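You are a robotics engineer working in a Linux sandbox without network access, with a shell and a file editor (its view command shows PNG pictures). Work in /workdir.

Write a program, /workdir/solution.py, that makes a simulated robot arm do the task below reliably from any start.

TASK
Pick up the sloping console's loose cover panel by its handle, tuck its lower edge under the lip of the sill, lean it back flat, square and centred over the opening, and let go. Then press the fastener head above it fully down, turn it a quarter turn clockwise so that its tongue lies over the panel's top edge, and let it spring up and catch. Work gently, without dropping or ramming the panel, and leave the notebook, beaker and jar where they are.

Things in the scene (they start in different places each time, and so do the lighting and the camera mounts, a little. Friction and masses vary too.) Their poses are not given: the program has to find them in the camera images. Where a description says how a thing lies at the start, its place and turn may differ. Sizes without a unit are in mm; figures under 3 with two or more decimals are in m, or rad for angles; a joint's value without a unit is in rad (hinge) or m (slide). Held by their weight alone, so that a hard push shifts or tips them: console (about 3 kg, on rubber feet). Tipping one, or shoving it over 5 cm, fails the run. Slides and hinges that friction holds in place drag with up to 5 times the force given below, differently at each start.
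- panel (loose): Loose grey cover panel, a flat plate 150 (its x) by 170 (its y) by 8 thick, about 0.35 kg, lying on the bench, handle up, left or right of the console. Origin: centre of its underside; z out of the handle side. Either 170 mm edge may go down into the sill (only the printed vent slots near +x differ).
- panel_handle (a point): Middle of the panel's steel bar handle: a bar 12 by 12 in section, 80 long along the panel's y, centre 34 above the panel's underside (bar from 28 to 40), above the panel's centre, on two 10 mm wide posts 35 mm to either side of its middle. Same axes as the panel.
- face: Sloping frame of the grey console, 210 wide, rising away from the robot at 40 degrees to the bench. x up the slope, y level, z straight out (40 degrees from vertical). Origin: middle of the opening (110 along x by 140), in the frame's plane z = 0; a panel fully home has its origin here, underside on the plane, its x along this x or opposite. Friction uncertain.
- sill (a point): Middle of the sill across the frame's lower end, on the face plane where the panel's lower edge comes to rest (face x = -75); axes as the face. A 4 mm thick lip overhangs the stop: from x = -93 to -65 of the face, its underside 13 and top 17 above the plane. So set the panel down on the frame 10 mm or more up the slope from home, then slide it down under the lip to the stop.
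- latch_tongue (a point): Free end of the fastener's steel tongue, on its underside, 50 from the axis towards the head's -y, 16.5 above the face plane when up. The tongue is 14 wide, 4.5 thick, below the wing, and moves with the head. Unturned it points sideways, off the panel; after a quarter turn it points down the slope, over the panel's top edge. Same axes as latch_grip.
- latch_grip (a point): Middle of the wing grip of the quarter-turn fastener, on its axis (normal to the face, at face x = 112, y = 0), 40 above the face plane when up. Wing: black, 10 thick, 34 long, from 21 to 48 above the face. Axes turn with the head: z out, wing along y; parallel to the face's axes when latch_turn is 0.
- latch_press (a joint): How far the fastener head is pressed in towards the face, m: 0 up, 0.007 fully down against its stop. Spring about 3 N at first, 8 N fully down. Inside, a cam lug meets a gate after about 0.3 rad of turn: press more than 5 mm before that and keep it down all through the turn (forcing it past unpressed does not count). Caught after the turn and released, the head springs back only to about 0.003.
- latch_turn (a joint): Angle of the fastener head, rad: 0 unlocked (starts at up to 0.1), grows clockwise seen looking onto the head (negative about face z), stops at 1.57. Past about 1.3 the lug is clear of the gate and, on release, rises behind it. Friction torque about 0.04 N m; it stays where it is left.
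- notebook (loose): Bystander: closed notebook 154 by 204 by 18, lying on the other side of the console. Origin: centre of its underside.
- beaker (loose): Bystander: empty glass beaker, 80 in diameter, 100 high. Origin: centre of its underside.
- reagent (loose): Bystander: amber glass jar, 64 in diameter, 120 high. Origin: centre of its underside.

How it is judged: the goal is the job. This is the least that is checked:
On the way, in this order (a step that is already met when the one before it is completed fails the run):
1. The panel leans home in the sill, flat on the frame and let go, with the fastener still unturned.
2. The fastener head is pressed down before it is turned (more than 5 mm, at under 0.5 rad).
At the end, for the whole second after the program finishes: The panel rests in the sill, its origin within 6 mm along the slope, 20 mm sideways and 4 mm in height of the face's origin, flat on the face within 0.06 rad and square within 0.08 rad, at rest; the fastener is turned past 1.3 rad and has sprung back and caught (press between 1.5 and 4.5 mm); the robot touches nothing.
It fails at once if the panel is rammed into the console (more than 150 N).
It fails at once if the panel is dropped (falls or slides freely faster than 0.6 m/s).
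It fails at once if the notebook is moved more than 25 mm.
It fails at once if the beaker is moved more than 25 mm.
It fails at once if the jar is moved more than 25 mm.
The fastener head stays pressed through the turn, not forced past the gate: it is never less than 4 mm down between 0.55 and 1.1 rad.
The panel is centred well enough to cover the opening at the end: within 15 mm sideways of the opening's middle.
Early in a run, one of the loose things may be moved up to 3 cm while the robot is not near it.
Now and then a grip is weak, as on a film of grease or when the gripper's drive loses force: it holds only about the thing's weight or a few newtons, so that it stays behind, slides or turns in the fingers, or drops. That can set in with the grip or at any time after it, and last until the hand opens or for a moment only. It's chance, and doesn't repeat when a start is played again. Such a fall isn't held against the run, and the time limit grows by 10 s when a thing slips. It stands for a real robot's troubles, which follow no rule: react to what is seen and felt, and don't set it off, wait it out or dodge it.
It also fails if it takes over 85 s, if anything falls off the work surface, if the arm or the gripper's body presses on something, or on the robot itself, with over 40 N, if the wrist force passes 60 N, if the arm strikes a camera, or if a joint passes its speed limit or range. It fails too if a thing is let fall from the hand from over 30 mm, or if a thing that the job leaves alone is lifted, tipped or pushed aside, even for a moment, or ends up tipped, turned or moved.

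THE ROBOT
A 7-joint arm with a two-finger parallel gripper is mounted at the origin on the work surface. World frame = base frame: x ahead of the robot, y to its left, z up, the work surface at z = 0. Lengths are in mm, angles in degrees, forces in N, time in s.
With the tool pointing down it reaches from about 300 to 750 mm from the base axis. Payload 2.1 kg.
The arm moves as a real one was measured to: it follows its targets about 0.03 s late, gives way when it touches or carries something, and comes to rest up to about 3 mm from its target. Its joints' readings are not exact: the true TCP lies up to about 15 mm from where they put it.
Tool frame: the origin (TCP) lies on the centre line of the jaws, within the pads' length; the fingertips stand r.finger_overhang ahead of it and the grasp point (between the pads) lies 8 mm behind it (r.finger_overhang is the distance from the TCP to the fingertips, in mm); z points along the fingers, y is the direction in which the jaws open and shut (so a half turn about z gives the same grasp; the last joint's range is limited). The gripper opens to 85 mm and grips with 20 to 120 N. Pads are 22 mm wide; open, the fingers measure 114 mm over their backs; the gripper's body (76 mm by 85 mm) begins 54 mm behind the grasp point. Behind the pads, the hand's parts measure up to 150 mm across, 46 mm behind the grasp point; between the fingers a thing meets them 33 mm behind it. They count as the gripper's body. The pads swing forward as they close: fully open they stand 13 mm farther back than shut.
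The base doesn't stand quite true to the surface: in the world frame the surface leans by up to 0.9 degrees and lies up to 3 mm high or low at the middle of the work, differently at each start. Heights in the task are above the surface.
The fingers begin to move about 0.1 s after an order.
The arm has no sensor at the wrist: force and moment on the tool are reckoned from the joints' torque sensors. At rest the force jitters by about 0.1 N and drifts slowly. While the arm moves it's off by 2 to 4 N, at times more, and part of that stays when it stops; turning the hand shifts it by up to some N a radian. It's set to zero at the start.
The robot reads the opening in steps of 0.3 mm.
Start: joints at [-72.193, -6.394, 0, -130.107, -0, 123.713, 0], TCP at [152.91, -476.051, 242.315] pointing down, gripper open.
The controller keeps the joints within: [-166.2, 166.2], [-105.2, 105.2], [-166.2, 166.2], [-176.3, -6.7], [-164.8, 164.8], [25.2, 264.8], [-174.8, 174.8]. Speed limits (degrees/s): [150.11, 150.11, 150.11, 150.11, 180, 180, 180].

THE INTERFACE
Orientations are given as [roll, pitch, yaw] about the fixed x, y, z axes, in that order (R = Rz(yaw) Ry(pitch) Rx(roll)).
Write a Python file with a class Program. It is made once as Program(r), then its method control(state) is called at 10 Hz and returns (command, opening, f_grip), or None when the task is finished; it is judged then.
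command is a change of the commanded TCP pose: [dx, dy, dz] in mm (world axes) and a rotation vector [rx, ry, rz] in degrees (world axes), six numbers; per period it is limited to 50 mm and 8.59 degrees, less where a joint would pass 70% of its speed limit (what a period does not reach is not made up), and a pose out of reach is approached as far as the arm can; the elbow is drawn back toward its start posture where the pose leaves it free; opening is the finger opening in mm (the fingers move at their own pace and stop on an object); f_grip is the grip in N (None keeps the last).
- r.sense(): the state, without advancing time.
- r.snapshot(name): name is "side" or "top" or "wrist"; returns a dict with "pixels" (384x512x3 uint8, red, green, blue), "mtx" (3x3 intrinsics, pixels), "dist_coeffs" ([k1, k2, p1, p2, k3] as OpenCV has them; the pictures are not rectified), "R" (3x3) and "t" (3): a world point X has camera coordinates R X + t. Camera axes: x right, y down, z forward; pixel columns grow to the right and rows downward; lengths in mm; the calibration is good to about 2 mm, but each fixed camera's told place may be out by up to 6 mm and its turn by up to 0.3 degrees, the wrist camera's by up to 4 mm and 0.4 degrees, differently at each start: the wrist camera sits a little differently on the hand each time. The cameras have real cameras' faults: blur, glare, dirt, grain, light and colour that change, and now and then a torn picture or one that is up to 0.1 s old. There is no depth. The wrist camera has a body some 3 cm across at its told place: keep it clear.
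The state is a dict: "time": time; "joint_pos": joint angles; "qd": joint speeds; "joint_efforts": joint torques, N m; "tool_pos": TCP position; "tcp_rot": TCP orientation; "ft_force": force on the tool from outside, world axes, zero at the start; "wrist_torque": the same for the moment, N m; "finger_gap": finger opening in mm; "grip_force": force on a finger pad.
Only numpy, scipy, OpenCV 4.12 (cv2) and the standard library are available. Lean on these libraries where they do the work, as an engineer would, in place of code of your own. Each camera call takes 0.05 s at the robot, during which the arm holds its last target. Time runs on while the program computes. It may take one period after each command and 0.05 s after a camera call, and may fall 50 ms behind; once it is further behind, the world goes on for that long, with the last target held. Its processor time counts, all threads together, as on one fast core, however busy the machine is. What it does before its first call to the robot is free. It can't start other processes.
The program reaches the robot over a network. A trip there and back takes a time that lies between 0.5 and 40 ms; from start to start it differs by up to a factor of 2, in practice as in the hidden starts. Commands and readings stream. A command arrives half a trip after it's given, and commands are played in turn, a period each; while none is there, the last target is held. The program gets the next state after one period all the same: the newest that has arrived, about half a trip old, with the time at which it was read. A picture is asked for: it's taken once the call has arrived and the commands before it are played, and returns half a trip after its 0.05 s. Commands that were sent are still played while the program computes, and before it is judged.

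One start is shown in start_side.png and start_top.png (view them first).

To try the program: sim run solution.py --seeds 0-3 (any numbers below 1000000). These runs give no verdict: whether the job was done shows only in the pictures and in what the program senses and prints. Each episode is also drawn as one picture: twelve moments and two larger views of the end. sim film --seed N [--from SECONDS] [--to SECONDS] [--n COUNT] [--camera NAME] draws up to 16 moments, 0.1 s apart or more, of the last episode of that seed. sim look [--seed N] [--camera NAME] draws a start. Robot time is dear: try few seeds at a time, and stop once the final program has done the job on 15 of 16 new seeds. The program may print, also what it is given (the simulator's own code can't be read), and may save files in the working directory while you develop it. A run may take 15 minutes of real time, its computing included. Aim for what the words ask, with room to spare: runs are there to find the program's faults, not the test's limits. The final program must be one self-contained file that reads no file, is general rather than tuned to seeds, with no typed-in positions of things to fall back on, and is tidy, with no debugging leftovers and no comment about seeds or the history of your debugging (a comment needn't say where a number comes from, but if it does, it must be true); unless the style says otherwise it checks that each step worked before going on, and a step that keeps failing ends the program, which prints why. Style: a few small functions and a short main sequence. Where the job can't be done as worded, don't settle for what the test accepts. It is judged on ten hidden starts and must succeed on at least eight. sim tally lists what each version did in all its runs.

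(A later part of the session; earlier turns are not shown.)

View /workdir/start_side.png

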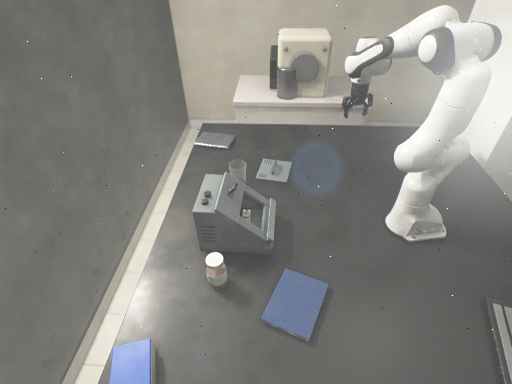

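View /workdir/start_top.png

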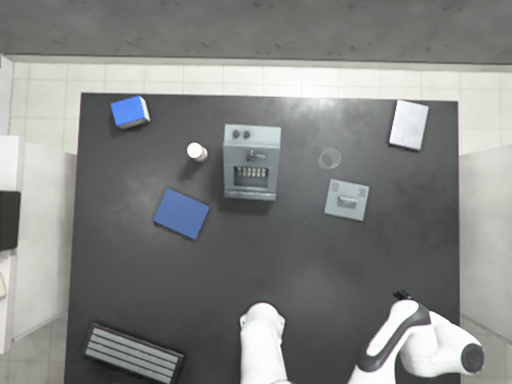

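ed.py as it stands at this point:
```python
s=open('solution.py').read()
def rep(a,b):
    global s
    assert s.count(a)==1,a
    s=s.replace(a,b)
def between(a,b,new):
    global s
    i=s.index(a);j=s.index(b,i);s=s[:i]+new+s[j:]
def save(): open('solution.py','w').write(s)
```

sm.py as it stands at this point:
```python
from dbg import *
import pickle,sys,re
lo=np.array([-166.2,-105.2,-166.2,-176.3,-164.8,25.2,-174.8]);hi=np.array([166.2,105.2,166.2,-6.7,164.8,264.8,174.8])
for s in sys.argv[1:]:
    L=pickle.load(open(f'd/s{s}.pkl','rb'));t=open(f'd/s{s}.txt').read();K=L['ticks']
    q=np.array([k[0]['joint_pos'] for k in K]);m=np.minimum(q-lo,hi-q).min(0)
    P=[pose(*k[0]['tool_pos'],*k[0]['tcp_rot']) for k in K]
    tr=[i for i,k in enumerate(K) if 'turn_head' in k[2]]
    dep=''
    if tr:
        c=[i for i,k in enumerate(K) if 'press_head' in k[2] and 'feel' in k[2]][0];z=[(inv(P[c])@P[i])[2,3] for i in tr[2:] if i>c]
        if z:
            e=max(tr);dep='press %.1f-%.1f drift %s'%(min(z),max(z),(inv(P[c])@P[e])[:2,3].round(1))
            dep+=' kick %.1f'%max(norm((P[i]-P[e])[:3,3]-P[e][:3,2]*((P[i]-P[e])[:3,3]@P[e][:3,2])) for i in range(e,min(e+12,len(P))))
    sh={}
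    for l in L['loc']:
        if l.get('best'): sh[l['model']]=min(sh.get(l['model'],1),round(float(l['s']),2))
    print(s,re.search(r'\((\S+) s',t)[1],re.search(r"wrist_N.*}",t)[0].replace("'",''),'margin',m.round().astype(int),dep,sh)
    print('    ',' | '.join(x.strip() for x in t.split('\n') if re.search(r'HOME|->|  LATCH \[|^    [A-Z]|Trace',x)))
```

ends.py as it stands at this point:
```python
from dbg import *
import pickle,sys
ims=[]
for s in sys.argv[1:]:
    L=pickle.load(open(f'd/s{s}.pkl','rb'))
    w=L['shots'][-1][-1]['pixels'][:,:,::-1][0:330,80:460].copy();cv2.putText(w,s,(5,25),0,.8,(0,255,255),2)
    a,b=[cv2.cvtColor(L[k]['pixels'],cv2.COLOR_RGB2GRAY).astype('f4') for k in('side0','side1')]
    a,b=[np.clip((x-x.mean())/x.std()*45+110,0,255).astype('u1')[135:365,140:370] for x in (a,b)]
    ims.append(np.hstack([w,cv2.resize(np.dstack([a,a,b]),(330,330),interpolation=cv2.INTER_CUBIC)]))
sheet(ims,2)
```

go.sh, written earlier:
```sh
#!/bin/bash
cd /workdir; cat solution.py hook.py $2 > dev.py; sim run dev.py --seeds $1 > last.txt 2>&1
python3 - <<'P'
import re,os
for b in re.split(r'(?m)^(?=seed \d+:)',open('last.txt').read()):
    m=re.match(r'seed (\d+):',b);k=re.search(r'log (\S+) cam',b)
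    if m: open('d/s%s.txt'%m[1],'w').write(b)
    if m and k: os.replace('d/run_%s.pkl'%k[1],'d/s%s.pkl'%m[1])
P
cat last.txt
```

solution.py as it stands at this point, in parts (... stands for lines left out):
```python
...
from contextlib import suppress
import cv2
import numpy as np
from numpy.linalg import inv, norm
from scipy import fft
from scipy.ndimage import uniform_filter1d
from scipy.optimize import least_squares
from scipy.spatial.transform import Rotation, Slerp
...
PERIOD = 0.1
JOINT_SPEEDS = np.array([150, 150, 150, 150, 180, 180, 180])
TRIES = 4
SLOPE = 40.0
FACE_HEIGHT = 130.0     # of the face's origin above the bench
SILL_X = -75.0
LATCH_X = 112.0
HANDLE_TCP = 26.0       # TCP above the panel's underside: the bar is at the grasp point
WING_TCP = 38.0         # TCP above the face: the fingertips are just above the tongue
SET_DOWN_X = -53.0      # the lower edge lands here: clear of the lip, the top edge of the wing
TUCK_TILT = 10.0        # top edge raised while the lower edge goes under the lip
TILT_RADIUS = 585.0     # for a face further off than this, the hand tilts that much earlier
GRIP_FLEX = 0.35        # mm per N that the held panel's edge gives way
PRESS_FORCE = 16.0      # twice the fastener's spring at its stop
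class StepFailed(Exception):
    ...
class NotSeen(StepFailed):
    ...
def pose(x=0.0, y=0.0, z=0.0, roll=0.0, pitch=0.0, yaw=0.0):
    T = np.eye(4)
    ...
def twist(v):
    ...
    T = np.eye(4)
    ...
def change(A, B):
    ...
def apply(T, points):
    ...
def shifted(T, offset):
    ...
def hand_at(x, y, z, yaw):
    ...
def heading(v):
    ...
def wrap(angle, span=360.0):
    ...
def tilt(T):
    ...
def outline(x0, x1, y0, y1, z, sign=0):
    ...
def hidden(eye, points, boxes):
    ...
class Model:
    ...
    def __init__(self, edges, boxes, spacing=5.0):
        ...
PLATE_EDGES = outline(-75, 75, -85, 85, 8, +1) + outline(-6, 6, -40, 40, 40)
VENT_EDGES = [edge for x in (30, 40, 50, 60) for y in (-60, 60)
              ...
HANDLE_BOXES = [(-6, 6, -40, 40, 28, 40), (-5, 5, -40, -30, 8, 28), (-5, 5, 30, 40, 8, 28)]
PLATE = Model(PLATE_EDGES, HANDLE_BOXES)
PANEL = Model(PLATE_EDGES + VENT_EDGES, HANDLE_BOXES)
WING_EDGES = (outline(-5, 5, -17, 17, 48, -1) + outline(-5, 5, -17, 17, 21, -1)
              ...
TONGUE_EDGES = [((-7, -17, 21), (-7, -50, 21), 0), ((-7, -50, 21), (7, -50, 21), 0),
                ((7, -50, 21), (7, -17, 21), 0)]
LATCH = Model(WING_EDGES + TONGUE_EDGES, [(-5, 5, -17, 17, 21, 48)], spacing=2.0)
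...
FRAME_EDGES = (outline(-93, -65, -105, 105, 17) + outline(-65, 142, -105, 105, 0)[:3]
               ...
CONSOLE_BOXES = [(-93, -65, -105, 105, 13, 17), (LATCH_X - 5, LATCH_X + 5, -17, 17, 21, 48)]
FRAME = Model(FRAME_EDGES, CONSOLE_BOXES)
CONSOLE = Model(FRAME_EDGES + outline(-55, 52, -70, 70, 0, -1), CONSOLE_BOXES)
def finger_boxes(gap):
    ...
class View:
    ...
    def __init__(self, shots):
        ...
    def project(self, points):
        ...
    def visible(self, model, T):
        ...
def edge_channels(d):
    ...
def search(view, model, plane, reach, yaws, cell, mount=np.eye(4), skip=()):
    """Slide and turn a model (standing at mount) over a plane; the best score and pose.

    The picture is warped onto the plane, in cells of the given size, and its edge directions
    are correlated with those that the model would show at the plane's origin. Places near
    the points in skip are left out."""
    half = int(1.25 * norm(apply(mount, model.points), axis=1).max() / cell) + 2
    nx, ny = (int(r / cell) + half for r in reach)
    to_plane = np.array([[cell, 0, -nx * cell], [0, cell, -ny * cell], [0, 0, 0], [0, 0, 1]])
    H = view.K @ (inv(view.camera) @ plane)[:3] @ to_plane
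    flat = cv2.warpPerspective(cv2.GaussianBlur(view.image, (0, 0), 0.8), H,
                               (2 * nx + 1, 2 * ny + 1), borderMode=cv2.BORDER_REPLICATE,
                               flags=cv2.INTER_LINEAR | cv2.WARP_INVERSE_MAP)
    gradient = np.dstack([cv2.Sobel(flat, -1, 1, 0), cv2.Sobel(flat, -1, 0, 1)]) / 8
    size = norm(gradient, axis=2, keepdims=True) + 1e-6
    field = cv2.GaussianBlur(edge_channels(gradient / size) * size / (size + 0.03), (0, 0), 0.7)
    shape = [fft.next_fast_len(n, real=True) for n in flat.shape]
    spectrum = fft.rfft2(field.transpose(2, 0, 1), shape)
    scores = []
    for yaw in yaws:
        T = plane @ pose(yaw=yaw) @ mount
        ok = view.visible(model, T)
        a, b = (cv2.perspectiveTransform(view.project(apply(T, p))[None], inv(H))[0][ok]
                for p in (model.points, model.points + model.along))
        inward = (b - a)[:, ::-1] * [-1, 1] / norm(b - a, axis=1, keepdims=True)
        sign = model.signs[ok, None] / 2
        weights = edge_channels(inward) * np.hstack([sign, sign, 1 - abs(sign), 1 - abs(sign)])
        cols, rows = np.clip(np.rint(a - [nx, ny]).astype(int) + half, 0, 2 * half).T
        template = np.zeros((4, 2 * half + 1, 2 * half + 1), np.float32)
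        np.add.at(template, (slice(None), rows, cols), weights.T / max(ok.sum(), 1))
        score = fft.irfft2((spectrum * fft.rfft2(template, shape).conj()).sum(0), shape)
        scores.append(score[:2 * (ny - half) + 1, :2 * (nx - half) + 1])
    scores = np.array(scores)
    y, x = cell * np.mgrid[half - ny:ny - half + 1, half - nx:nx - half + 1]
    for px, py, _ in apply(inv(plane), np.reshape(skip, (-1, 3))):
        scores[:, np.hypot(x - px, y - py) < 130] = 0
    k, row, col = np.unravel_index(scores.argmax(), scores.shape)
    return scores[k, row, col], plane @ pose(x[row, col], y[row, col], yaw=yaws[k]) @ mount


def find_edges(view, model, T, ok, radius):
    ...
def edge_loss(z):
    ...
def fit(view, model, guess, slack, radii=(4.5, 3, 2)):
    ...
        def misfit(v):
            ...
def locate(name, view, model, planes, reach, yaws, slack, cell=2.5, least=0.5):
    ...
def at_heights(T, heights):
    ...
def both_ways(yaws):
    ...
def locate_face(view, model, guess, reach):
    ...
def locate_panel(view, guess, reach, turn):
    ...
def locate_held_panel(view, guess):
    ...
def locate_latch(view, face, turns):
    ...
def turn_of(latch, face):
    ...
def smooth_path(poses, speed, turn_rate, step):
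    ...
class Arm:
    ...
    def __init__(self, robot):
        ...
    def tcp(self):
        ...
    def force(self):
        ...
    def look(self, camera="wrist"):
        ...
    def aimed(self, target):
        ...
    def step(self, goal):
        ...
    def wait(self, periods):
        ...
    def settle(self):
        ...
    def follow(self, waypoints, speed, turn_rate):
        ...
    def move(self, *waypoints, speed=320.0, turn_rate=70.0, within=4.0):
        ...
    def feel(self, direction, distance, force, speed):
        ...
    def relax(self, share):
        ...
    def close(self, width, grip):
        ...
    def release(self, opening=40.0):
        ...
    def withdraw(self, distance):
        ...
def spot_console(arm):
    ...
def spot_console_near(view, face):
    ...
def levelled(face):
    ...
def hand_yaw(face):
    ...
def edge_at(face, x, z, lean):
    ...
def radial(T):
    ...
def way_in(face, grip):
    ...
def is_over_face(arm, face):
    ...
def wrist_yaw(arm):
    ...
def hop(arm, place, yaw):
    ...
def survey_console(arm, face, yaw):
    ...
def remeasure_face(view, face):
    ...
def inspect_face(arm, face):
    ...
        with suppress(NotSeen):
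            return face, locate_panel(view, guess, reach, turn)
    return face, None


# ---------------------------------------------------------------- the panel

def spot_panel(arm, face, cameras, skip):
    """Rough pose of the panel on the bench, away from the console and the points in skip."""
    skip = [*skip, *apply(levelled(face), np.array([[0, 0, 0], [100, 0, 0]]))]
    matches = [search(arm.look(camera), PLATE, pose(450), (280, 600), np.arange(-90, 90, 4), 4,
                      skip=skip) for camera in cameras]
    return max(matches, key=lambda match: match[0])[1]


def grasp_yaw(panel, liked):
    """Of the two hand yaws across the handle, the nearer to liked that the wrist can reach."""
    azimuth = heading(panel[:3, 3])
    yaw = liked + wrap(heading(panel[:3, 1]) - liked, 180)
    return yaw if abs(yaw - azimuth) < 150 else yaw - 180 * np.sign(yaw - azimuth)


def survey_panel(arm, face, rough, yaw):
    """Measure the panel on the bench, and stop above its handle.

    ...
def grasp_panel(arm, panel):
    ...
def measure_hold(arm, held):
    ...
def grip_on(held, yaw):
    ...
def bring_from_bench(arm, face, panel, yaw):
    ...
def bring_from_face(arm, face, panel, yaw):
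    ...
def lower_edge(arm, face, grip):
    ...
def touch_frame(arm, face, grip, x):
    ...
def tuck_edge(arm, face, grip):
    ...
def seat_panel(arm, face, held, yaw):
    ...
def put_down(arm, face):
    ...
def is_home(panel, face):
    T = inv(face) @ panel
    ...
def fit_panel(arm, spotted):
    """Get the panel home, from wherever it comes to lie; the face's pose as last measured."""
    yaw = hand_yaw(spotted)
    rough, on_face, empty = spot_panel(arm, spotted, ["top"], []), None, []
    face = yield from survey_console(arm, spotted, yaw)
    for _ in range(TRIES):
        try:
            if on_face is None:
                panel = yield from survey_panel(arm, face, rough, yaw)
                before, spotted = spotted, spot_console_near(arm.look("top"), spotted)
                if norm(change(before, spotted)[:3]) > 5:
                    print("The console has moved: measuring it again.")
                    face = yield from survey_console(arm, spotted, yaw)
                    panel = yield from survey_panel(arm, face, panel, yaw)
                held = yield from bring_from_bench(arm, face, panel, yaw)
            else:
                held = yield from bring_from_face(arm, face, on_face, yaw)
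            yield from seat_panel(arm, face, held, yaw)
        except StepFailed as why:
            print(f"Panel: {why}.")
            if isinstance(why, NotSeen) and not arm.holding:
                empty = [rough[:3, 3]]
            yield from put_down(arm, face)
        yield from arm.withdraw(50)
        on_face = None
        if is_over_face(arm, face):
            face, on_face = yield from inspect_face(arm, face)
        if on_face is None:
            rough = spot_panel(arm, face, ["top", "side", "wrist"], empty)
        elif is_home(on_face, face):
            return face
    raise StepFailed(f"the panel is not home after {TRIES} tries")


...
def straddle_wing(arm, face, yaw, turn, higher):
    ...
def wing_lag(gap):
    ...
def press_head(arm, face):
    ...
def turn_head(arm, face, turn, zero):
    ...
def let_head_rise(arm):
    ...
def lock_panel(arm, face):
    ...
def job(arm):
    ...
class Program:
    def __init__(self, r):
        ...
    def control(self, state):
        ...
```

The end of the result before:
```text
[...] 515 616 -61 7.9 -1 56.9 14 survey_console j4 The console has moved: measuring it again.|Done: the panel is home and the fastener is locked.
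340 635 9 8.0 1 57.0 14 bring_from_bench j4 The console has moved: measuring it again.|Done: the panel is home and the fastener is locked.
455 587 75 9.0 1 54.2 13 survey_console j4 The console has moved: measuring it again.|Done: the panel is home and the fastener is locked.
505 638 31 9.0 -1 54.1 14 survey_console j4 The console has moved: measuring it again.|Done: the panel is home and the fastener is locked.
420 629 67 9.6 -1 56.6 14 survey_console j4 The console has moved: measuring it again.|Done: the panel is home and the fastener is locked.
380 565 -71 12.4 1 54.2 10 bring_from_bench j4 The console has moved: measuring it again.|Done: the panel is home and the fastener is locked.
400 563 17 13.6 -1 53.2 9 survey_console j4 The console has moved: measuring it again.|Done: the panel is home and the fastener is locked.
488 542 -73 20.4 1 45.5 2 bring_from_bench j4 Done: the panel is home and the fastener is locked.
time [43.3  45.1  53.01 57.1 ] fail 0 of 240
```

```bash
cd /workdir; python3 - <<'E'
from ed import *
between("def spot_panel","def grasp_yaw",'''def spot_panel(arm, face, cameras, skip):
    """Rough pose of the panel on the bench, away from the console and the points in skip."""
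    skip = [*skip, *apply(levelled(face), np.array([[0, 0, 0], [100, 0, 0]]))]
    matches = []
    for camera in cameras:
        under_hand, whole_bench = (pose(*arm.tcp[:2, 3]), (150, 150)), (pose(450), (280, 600))
        plane, reach = under_hand if camera == "wrist" else whole_bench
        matches.append(search(arm.look(camera), PLATE, plane, reach, np.arange(-90, 90, 4), 4,
                              skip=skip))
    return max(matches, key=lambda match: match[0])[1]


''')
rep("weights.T / max(ok.sum(), 1)","weights.T / max(ok.sum(), len(ok) / 2)")
rep("""        on_face = None
        if is_over_face(arm, face):
            face, on_face = yield from inspect_face(arm, face)
        if on_face is None:
            rough = spot_panel(arm, face, ["top", "side", "wrist"], empty)
        elif is_home(on_face, face):
            return face
""","""        on_face, cameras = None, ["top", "side", "wrist"]
        if is_over_face(arm, face):
            face, on_face = yield from inspect_face(arm, face)
            cameras = ["top", "side"]
        if on_face is None:
            rough = spot_panel(arm, face, cameras, empty)
        elif is_home(on_face, face):
            return face
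        else:
            print("The panel lies on the face, but not home.")
""")
save()
E
sed -n '/^# -* the arm/,$p' solution.py; awk 'length>100{print FILENAME": "FNR": "length}' solution.py; ./go.sh 0,17,18,19 >/dev/null; python3 sm.py 0 17 18 19; python3 ends.py 0 17 18 19
```

View /workdir/m.png

```text
# ---------------------------------------------------------------- the arm

def smooth_path(poses, speed, turn_rate, step):
    """Poses every step seconds along the waypoints, with corners and ends rounded off."""
    legs = [change(a, b) for a, b in zip(poses, poses[1:])]
    times = np.cumsum([0] + [max(norm(d[:3]) / speed, norm(d[3:]) / turn_rate, step) for d in legs])
    t = np.clip(np.arange(-0.2, times[-1] + 0.2 + step, step), 0, times[-1])
    poses = np.array(poses)
    path = np.tile(np.eye(4), (len(t), 1, 1))
    path[:, :3, :3] = Slerp(times, Rotation.from_matrix(poses[:, :3, :3]))(t).as_matrix()
    path[:, :3, 3] = np.transpose([np.interp(t, times, p) for p in poses[:, :3, 3].T])
    path = uniform_filter1d(path, int(0.4 / step) | 1, axis=0, mode="nearest")
    u, _, vt = np.linalg.svd(path[:, :3, :3])
    path[:, :3, :3] = u @ vt
    return path


class Arm:
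    """Motion, touch and sight, on top of the robot's interface."""

    def __init__(self, robot):
        self.robot = robot
        self.state = robot.sense()
        self.goal = self.tcp                # the commanded TCP pose
        self.opening, self.grip = 85.0, 40.0
        self.holding = False                # whether the fingers should have something
        self.camera_error = np.zeros(3)     # true less told place of the wrist camera, tool axes

    @property
    def tcp(self):
        return pose(*self.state["tool_pos"], *self.state["tcp_rot"])

    @property
    def force(self):
        return np.array(self.state["ft_force"])

    def look(self, camera="wrist"):
        view = View([self.robot.snapshot(camera) for _ in range(3)])
        if camera == "wrist":
            view.in_the_way.append((self.tcp, finger_boxes(self.state["finger_gap"])))
        return view

    def aimed(self, target):
        """The pose that truly brings the fingers to a target that the wrist camera saw."""
        return target @ pose(*self.camera_error)

    def step(self, goal):
        command, self.goal = change(self.goal, goal), goal
        yield command, self.opening, self.grip
        if self.holding and self.state["finger_gap"] < 5:
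            self.holding = False
            raise StepFailed("it slipped out of the fingers")

    def wait(self, periods):
        for _ in range(periods):
            yield from self.step(self.goal)

    def settle(self):
        yield from self.wait(1)
        for _ in range(8):
            before = self.tcp
            yield from self.wait(1)
            drift = change(before, self.tcp)
            if norm(drift[:3]) < 0.3 and norm(drift[3:]) < 0.1:
                return

    def follow(self, waypoints, speed, turn_rate):
        """Run along the waypoints, slowing down where a joint gets fast."""
        path = smooth_path([self.goal, *waypoints], speed, turn_rate, PERIOD / 10)
        index, paces, start_force = 0.0, [1.0, 1.0], self.force
        while index < len(path) - 1:
            load = np.max(np.abs(self.state["qd"]) / JOINT_SPEEDS) + 1e-3
            paces.append(np.clip(min(paces[-1] + 0.15, paces[-2] * 0.5 / load), 0.1, 1.0))
            index = min(index + 10 * paces[-1], len(path) - 1)
            yield from self.step(path[round(index)])
            if norm(self.force - start_force) > 30:
                yield from self.step(path[max(round(index) - 30, 0)])
                raise StepFailed("the arm ran into something")

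    def move(self, *waypoints, speed=320.0, turn_rate=70.0, within=4.0):
        """Move through free space, and make up what the controller cut short."""
        for _ in range(TRIES):
            yield from self.follow(waypoints, speed, turn_rate)
            yield from self.settle()
            self.goal, waypoints = self.tcp, waypoints[-1:]
            miss = change(self.tcp, waypoints[0])
            if norm(miss[:3]) < within and norm(miss[3:]) < 0.5 + within / 4:
                return
            speed, turn_rate = min(speed, 100.0), min(turn_rate, 30.0)
        raise StepFailed(f"the arm stays {norm(miss[:3]):.0f} mm from its target")

    def feel(self, direction, distance, force, speed):
        """Advance, slower as the push builds up, until it reaches this force; whether it did."""
        zero, push = self.force, 0.0
        while distance > 0:
            stride = speed * PERIOD * np.clip(1.2 - push / force, 0.4, 1.0)
            distance -= stride
            yield from self.step(shifted(self.goal, direction * stride))
            if (zero - self.force) @ direction > force:
                yield from self.wait(2)         # the force is reckoned better at rest
            push = (zero - self.force) @ direction
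            if push > force:
                return True
        return False

    def relax(self, share):
        """The arm is springy: take this share of its push off what it touches."""
        give = (self.tcp - self.goal)[:3, 3] * share
        for _ in range(3):
            yield from self.step(shifted(self.goal, give / 3))
        yield from self.wait(2)

    def close(self, width, grip):
        """Grip something this wide."""
        self.opening, self.grip = 0.0, grip
        yield from self.wait(3)
        for _ in range(15):
            before = self.state["finger_gap"]
            yield from self.wait(1)
            if before - self.state["finger_gap"] < 0.2 and self.state["grip_force"] > grip / 2:
                break
        gap, held = self.state["finger_gap"], self.state["grip_force"]
        if abs(gap - width) > 3 or held < grip / 3:
            raise StepFailed(f"bad grip: the fingers stopped at {gap:.1f} mm with {held:.0f} N")
        self.holding = True

    def release(self, opening=40.0):
        self.holding, self.opening = False, opening
        for _ in range(12):
            yield from self.wait(1)
            if self.state["finger_gap"] > opening - 5:
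                return

    def withdraw(self, distance):
        """Let go and draw the hand straight back."""
        yield from self.release()
        yield from self.move(self.goal @ pose(z=-distance), speed=150.0, within=15.0)


# ---------------------------------------------------------------- the console

def spot_console(arm):
    """Rough pose of the face, from a fixed camera."""
    for camera in ("top", "side"):
        view = arm.look(camera)
        score, face = search(view, CONSOLE, pose(570, 0, FACE_HEIGHT), (200, 250),
                             np.arange(-36, 37, 3), 4, mount=pose(pitch=-SLOPE))
        if score > 0.3:
            return spot_console_near(view, face)
    raise NotSeen("no fixed camera sees the console")


def spot_console_near(view, face):
    """The face's pose in a fixed camera's view, or the given pose if the view is blocked."""
    score, found = search(view, CONSOLE, levelled(face) @ pose(z=FACE_HEIGHT), (45, 45),
                          np.arange(-4, 5), 2, mount=pose(pitch=-SLOPE))
    return found if score > 0.2 else face


def levelled(face):
    """The frame on the bench below the face's origin, x pointing into the console."""
    return pose(*face[:2, 3], yaw=heading(face[:3, 0]))


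def hand_yaw(face):
    """Which way round the hand lies over the face, so that the last joint stays in range."""
    return -90.0 if heading(face[:3, 0]) > heading(face[:3, 3]) else 90.0


def edge_at(face, x, z, lean):
    """Pose of a panel with its lower edge at (x, z) on the face and its top edge leant out."""
    return face @ pose(x, 0, z, pitch=-lean) @ pose(-SILL_X)


def radial(T):
    """The pose T, turned about the vertical so that its x points away from the base."""
    place = pose(*T[:3, 3])
    return place @ pose(yaw=heading(T[:3, 3]) - heading(T[:3, 0])) @ inv(place) @ T


def way_in(face, grip):
    """Hand poses from before the console to just over the face; grip is the hand on the panel.

    The wrist is straight, and so singular, at about the face's slope. To keep it from flipping
    there, the hand tilts near the base and in the arm's own plane, and then turns to the face."""
    back = -levelled(face)[:3, 0] * max(norm(face[:2, 3]) - TILT_RADIUS, 0)
    panel = [radial(shifted(levelled(face) @ pose(-165, 0, 195), 0.7 * back)),
             radial(shifted(edge_at(face, SET_DOWN_X, 62, TUCK_TILT), back)),
             edge_at(face, SET_DOWN_X, 55, TUCK_TILT), edge_at(face, SET_DOWN_X, 35, TUCK_TILT)]
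    return [T @ grip for T in panel]


def is_over_face(arm, face):
    x, y, _ = (inv(levelled(face)) @ arm.tcp)[:3, 3]
    return x > -170 and abs(y) < 120


def wrist_yaw(arm):
    """The hand's yaw, counted so that turning to another does not cross the wrist's limit."""
    azimuth = heading(arm.tcp[:3, 3])
    return azimuth + wrap(heading(arm.tcp[:3, 0]) - azimuth)


def hop(arm, place, yaw):
    """Waypoints towards a place and a yaw, high above the things on the bench."""
    start, end = np.r_[arm.tcp[:2, 3], wrist_yaw(arm)], np.r_[place[:2, 3], yaw]
    height = min(130 + norm((end - start)[:2]), 250)
    return [hand_at(x, y, height, turn) for x, y, turn in np.linspace(start, end, 7)[1::2]]


def survey_console(arm, face, yaw):
    """Measure the bare face from where the hand will bring the panel.

    The joints' errors are then much the same as when the panel is set down."""
    path = way_in(face, hand_at(0, 0, HANDLE_TCP + 5, yaw))
    yield from arm.move(*hop(arm, path[0], heading(path[0][:3, 3]) + yaw), *path, within=12.0)
    for _ in range(TRIES - 1):
        try:
            return locate_face(arm.look(), CONSOLE, face, 55)
        except NotSeen as why:
            print(f"Looking again: {why}.")
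            yield from arm.move(arm.goal @ pose(-15, 0, -20), within=12.0)
    return locate_face(arm.look(), CONSOLE, face, 55)


def remeasure_face(view, face):
    """The face as seen from a new posture of the arm, in which the joints' errors differ."""
    try:
        return locate_face(view, FRAME, face, 18)
    except NotSeen as why:
        print(f"Keeping to the last measurement: {why}.")
        return face


def inspect_face(arm, face):
    """Look the face over; its pose, and the panel's, or None if the panel is not on it."""
    arm.opening = 85.0
    off_singularity = face @ pose(35, 0, 110, pitch=-8) @ hand_at(0, 0, 0, 0)
    yield from arm.move(off_singularity, speed=120.0, within=10.0)
    view = arm.look()
    face = remeasure_face(view, face)
    view.in_the_way.append((face, CONSOLE_BOXES))
    on_the_lip = edge_at(face, -90, 17, -6)
    for guess, reach, turn in ((face, 25, 8), (on_the_lip, 60, 32)):
        with suppress(NotSeen):
            return face, locate_panel(view, guess, reach, turn)
    return face, None


# ---------------------------------------------------------------- the panel

def spot_panel(arm, face, cameras, skip):
    """Rough pose of the panel on the bench, away from the console and the points in skip."""
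    skip = [*skip, *apply(levelled(face), np.array([[0, 0, 0], [100, 0, 0]]))]
    matches = []
    for camera in cameras:
        under_hand, whole_bench = (pose(*arm.tcp[:2, 3]), (150, 150)), (pose(450), (280, 600))
        plane, reach = under_hand if camera == "wrist" else whole_bench
        matches.append(search(arm.look(camera), PLATE, plane, reach, np.arange(-90, 90, 4), 4,
                              skip=skip))
    return max(matches, key=lambda match: match[0])[1]


def grasp_yaw(panel, liked):
    """Of the two hand yaws across the handle, the nearer to liked that the wrist can reach."""
    azimuth = heading(panel[:3, 3])
    yaw = liked + wrap(heading(panel[:3, 1]) - liked, 180)
    return yaw if abs(yaw - azimuth) < 150 else yaw - 180 * np.sign(yaw - azimuth)


def survey_panel(arm, face, rough, yaw):
    """Measure the panel on the bench, and stop above its handle.

    It is seen with the hand turned two ways, which also shows where the camera truly sits."""
    arm.opening = 85.0
    if is_over_face(arm, face):
        yield from arm.move(*way_in(face, hand_at(0, 0, HANDLE_TCP, yaw))[2::-1], within=30.0)
    yaw = grasp_yaw(rough, heading(face[:3, 0]) + yaw)
    aside = yaw - 70 * np.sign(yaw - heading(rough[:3, 3]))
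    yield from arm.move(*hop(arm, rough, aside), hand_at(*rough[:2, 3], 130, aside), within=15.0)
    first, first_axes = locate_panel(arm.look(), rough, 70, 12), arm.tcp[:3, :3]
    yaw += wrap(heading(first[:3, 1]) - yaw, 180)
    yield from arm.move(hand_at(*first[:3, 3] + [0, 0, 95], yaw))
    panel, axes = locate_panel(arm.look(), first, 40, 8), arm.tcp[:3, :3]
    error = np.r_[np.linalg.solve((axes - first_axes)[:2, :2], (first - panel)[:2, 3]), 0]
    if norm(error) < 7:     # any more, and it is the panel that has moved
        arm.camera_error = error
    return panel


def grasp_panel(arm, panel):
    """Grip the handle from above; the panel's pose in the tool frame."""
    yaw = 90 * np.sign(panel[:3, 1] @ arm.tcp[:3, 0])
    arm.opening = 40.0
    on_handle = arm.aimed(panel @ hand_at(0, 0, HANDLE_TCP, yaw))
    yield from arm.move(on_handle @ pose(z=-45), speed=120.0, within=2.5)
    yield from arm.move(on_handle, speed=70.0)
    yield from arm.close(12, 80.0)
    return inv(arm.tcp) @ panel


def measure_hold(arm, held):
    """The panel's pose in the tool frame as it is now."""
    return inv(arm.tcp) @ locate_held_panel(arm.look(), arm.tcp @ held)


def grip_on(held, yaw):
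    """Hand pose on a held panel whose x is taken to point up the slope."""
    return pose(yaw=0 if held[1, 0] * yaw > 0 else 180) @ inv(held)


def bring_from_bench(arm, face, panel, yaw):
    """Pick the panel up, carry it low round to the console's front and up over the face."""
    gripped = yield from grasp_panel(arm, panel)
    yield from arm.move(shifted(arm.goal, (0, 0, 20)), speed=60.0)
    held = measure_hold(arm, gripped)
    slip = change(gripped, held)
    if slip[2] > 5 or norm(slip[3:]) > 5 or arm.state["grip_force"] < arm.grip / 2:
        raise StepFailed("the fingers do not hold it firmly")
    level = levelled(face)
    x, y, z = (inv(level) @ arm.tcp)[:3, 3]
    now = wrist_yaw(arm) - heading(face[:3, 0])
    around = [hand_at(x, y, z + 25, now), hand_at(min(x, -215), y, z + 30, (3 * now + yaw) / 4),
              hand_at(-215, 0.3 * y, z + 40, (now + 3 * yaw) / 4), hand_at(-210, 0, z + 70, yaw)]
    yield from arm.move(*(level @ T for T in around), *way_in(face, grip_on(held, yaw)),
                        speed=260.0, within=6.0)
    return held


def bring_from_face(arm, face, panel, yaw):
    """Pick up a panel that lies askew on the face, and hold it ready over the face again."""
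    yield from arm.move(face @ hand_at(20, 0, 110, yaw), speed=120.0)
    panel = locate_panel(arm.look(), panel, 15, 0)
    held = yield from grasp_panel(arm, panel)
    x, _, z = (inv(face) @ panel)[:3, 3]
    out_from_under_lip = max(15 - x, 0) if z < 5 else 0
    free = shifted(arm.goal, face[:3, :3] @ [out_from_under_lip, 0, 1])
    yield from arm.move(free, speed=30.0, within=8.0)
    yield from arm.move(shifted(free, 30 * face[:3, 2]), way_in(face, grip_on(held, yaw))[-1],
                        speed=60.0, turn_rate=25.0)
    return held


def lower_edge(arm, face, grip):
    """Where the held panel's lower edge is, in the face's axes."""
    return apply(inv(face) @ arm.tcp @ inv(grip), np.array([SILL_X, 0, 0]))


def touch_frame(arm, face, grip, x):
    """Lower the panel's edge at x until it meets something; the height at which it just touches."""
    yield from arm.move(edge_at(face, x, 24, TUCK_TILT) @ grip, speed=50.0, turn_rate=20.0, within=2.5)
    zero, out = arm.force, face[:3, 2]
    if not (yield from arm.feel(-out, 45, 5.5, 15.0)):
        raise StepFailed("its edge did not meet the frame")
    return lower_edge(arm, face, grip)[2] + GRIP_FLEX * (arm.force - zero) @ out


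def tuck_edge(arm, face, grip):
    """Set the edge down and slide it under the lip to the sill; its place (x, z) there.

    It slides just off the frame, so as not to catch on the opening's rim."""
    for x, clearance in ((SET_DOWN_X, 1.5), (SET_DOWN_X + 6, 0.5), (SET_DOWN_X - 5, 3.0)):
        floor = yield from touch_frame(arm, face, grip, x)
        start = edge_at(face, x, floor + clearance, TUCK_TILT) @ grip
        yield from arm.move(start, speed=40.0, within=2.5)
        if floor > 10:
            print(f"The panel met something {floor:.0f} mm above the frame.")
            continue
        stopped = yield from arm.feel(-face[:3, 0], x - SILL_X + 26, 10.0, 18.0)
        yield from arm.relax(0.5)
        sill = lower_edge(arm, face, grip)[0]
        if stopped and sill < SILL_X + 6:
            return sill, floor
        print(f"The panel's edge stopped {sill - SILL_X:.0f} mm before the sill.")
        yield from arm.move(start, speed=40.0)
    raise StepFailed("its edge does not go in to the sill")


def seat_panel(arm, face, held, yaw):
    """Tuck the lower edge under the lip, lean the panel back flat against the sill, let go."""
    grip = grip_on(measure_hold(arm, held), yaw)
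    sill, floor = yield from tuck_edge(arm, face, grip)
    leaning = [edge_at(face, sill - 3, floor - 1.5, lean) @ grip for lean in (TUCK_TILT / 2, 0)]
    yield from arm.follow(leaning, 30.0, 10.0)
    yield from arm.wait(2)
    yield from arm.relax(0.3)
    yield from arm.release()


def put_down(arm, face):
    """After a failed step, lower the panel until it rests, if it is still in the hand."""
    down = -face[:3, 2] if is_over_face(arm, face) else np.array([0, 0, -1.0])
    try:
        yield from arm.settle()
        if arm.holding:
            yield from arm.feel(down, arm.tcp[2, 3] - 5, 7.0, 25.0)
            yield from arm.relax(0.7)
    except StepFailed as why:
        print(f"While putting the panel down: {why}.")


def is_home(panel, face):
    T = inv(face) @ panel
    x, y, z = T[:3, 3]
    return (abs(x) < 5 and abs(y) < 10 and abs(z) < 6 and tilt(T) < 4
            and abs(wrap(heading(T[:3, 0]), 180)) < 3)


def fit_panel(arm, spotted):
    """Get the panel home, from wherever it comes to lie; the face's pose as last measured."""
    yaw = hand_yaw(spotted)
    rough, on_face, empty = spot_panel(arm, spotted, ["top"], []), None, []
    face = yield from survey_console(arm, spotted, yaw)
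    for _ in range(TRIES):
        try:
            if on_face is None:
                panel = yield from survey_panel(arm, face, rough, yaw)
                before, spotted = spotted, spot_console_near(arm.look("top"), spotted)
                if norm(change(before, spotted)[:3]) > 5:
                    print("The console has moved: measuring it again.")
                    face = yield from survey_console(arm, spotted, yaw)
                    panel = yield from survey_panel(arm, face, panel, yaw)
                held = yield from bring_from_bench(arm, face, panel, yaw)
            else:
                held = yield from bring_from_face(arm, face, on_face, yaw)
            yield from seat_panel(arm, face, held, yaw)
        except StepFailed as why:
            print(f"Panel: {why}.")
            if isinstance(why, NotSeen) and not arm.holding:
                empty = [rough[:3, 3]]
            yield from put_down(arm, face)
        yield from arm.withdraw(50)
        on_face, cameras = None, ["top", "side", "wrist"]
        if is_over_face(arm, face):
            face, on_face = yield from inspect_face(arm, face)
            cameras = ["top", "side"]
        if on_face is None:
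            rough = spot_panel(arm, face, cameras, empty)
        elif is_home(on_face, face):
            return face
        else:
            print("The panel lies on the face, but not home.")
    raise StepFailed(f"the panel is not home after {TRIES} tries")


# ---------------------------------------------------------------- the fastener

def straddle_wing(arm, face, yaw, turn, higher):
    """Measure the head from just above it and bring the fingers round its wing; its turn."""
    arm.opening = 45.0
    yield from arm.move(face @ hand_at(LATCH_X, 0, 75, yaw - turn), speed=120.0)
    latch = locate_latch(arm.look(), face, turn + np.arange(-6, 10, 3))
    arm.opening = 28.0
    on_wing = arm.aimed(latch @ hand_at(0, 0, WING_TCP + higher, yaw))
    yield from arm.move(on_wing @ pose(z=-30), on_wing, speed=50.0, within=2.0)
    return turn_of(latch, face)


def wing_lag(gap):
    """Angle by which the wing (10 thick) lags when it has pried the pads (22 wide) apart."""
    gap = max(gap, 10)
    return np.degrees(np.arccos(10 / np.hypot(gap, 22)) - np.arctan2(22, gap))


def press_head(arm, face):
    """Push the head to its stop with the fingertips, either side of the wing, and grip the wing.

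    The tips bear on the hub, so keeping it down does not depend on the grip's friction.
    Returns the force reading from before the contact."""
    arm.opening, arm.grip = 11.0, 60.0
    yield from arm.wait(4)
    out, zero, top = face[:3, 2], arm.force, arm.tcp
    pressed = yield from arm.feel(-out, 36, PRESS_FORCE, 12.0)
    depth = (top - arm.tcp)[:3, 3] @ out
    if not pressed or depth < 6:
        raise StepFailed(f"its head did not go down to the stop ({depth:.1f} mm)")
    yield from arm.close(10, 60.0)
    return zero


def turn_head(arm, face, turn, zero):
    """Turn the head home from where it stands, keeping up the push and giving way sideways."""
    while (left := 90 + min(wing_lag(arm.state["finger_gap"]), 35) - turn) > 0.1:
        force = face[:3, :3].T @ (arm.force - zero) - [0, 0, PRESS_FORCE + 2]
        give = face[:3, :3] @ ((force - np.clip(force, -4, 4)) * [0.06, 0.06, 0.025])
        turn += min(left, 3)
        yield from arm.step(shifted(arm.goal, give) @ pose(yaw=min(left, 3)))
    yield from arm.wait(4)


def let_head_rise(arm):
    """Slacken the grip and lift the fingertips off the head before opening wide."""
    arm.holding, arm.opening = False, max(arm.opening, 12.0)
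    yield from arm.follow([arm.tcp, arm.tcp @ pose(z=-10)], 20.0, 20.0)
    yield from arm.withdraw(50)


def lock_panel(arm, face):
    """Press and turn the fastener until its tongue is seen to lie over the panel."""
    yield from arm.move(face @ hand_at(LATCH_X, 0, 75, 0), speed=120.0)
    face = remeasure_face(arm.look(), face)
    yaw = 90.0 if arm.state["joint_pos"][6] > -45 else -90.0      # leaves the wrist room to turn
    turn = 0.0
    for attempt in range(TRIES):
        try:
            turn = yield from straddle_wing(arm, face, yaw, turn, 2 * attempt)
            zero = yield from press_head(arm, face)
            yield from turn_head(arm, face, turn, zero)
        except StepFailed as why:
            print(f"Fastener: {why}.")
        yield from let_head_rise(arm)
        turn = turn_of(locate_latch(arm.look(), face @ pose(z=-3), np.arange(0, 96, 3)), face)
        if turn > 81:
            return
        print(f"The fastener stands at {turn:.0f} degrees.")
    raise StepFailed(f"the fastener is not locked after {TRIES} tries")


# ---------------------------------------------------------------- the job

def job(arm):
    face = spot_console(arm)
    face = yield from fit_panel(arm, face)
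    yield from lock_panel(arm, face)
    print("Done: the panel is home and the fastener is locked.")


class Program:
    def __init__(self, r):
        self.arm = Arm(r)
        self.commands = job(self.arm)

    def control(self, state):
        self.arm.state = state
        try:
            return next(self.commands, None)
        except StepFailed as why:
            print(f"Giving up: {why}.")
            return None
solution.py: 686: 103
0 62.11 wrist_N: 20.15, joint_speed: 0.71} margin [ 94  72 124  12  24  44  31] press 15.7-15.8 drift [-2.1  1.7] kick 0.8 {'CONSOLE': 0.66, 'PANEL': 0.6, 'FRAME': 0.56, 'LATCH': 0.47}
     Panel: the fingers do not hold it firmly. | tuck_edge -> [-75.2  -1.9] | HOME [-0.  -3.9  0.1  0.6  0.3  0.3] True | LATCH [111.5  -5.3  -0.   -0.    0.   -0.3] | LATCH [107.6  -2.3  -3.   -0.   -0.  -90.4] | Done: the panel is home and the fastener is locked.
17 59.76 wrist_N: 23.57, joint_speed: 0.73} margin [ 94  74 120  13 122  43  50] press 15.4-15.5 drift [-0.   0.2] kick 0.9 {'CONSOLE': 0.48, 'PANEL': 0.91, 'FRAME': 0.62, 'LATCH': 0.67}
     The console has moved: measuring it again. | tuck_edge -> [-74.9   0.3] | HOME [ 0.6 -0.8 -1.3  0.1 -0.9 -0.1] True | LATCH [116.2  -2.   -0.1   0.    0.   -1.3] | LATCH [114.1  -0.2  -3.1   0.    0.  -89.7] | Done: the panel is home and the fastener is locked.
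Traceback (most recent call last):
  File "/workdir/sm.py", line 5, in <module>
    L=pickle.load(open(f'd/s{s}.pkl','rb'));t=open(f'd/s{s}.txt').read();K=L['ticks']
                  ~~~~^^^^^^^^^^^^^^^^^^^^
FileNotFoundError: [Errno 2] No such file or directory: 'd/s18.pkl'
Traceback (most recent call last):
  File "/workdir/ends.py", line 5, in <module>
    L=pickle.load(open(f'd/s{s}.pkl','rb'))
                  ~~~~^^^^^^^^^^^^^^^^^^^^
FileNotFoundError: [Errno 2] No such file or directory: 'd/s18.pkl'
```

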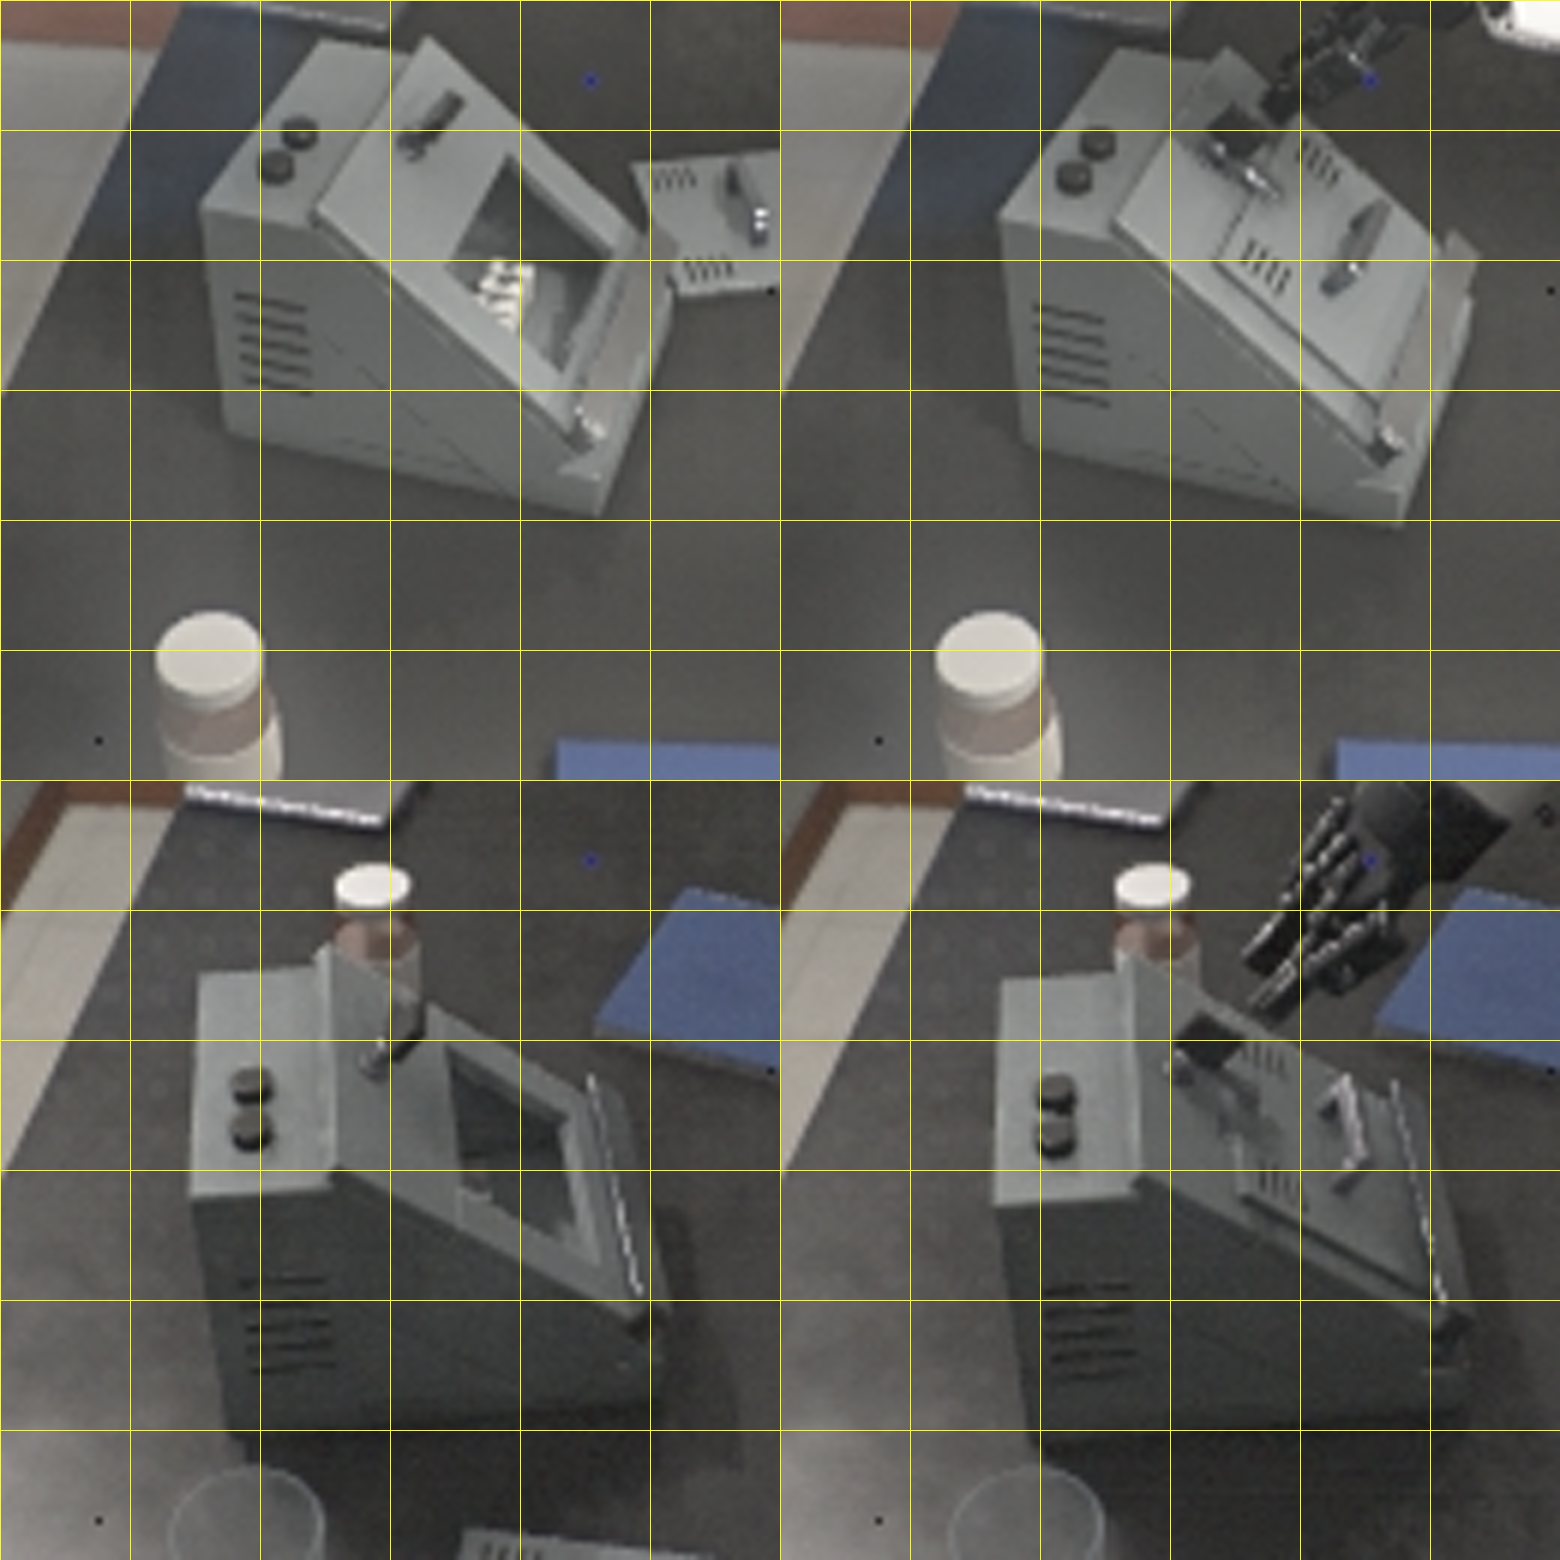

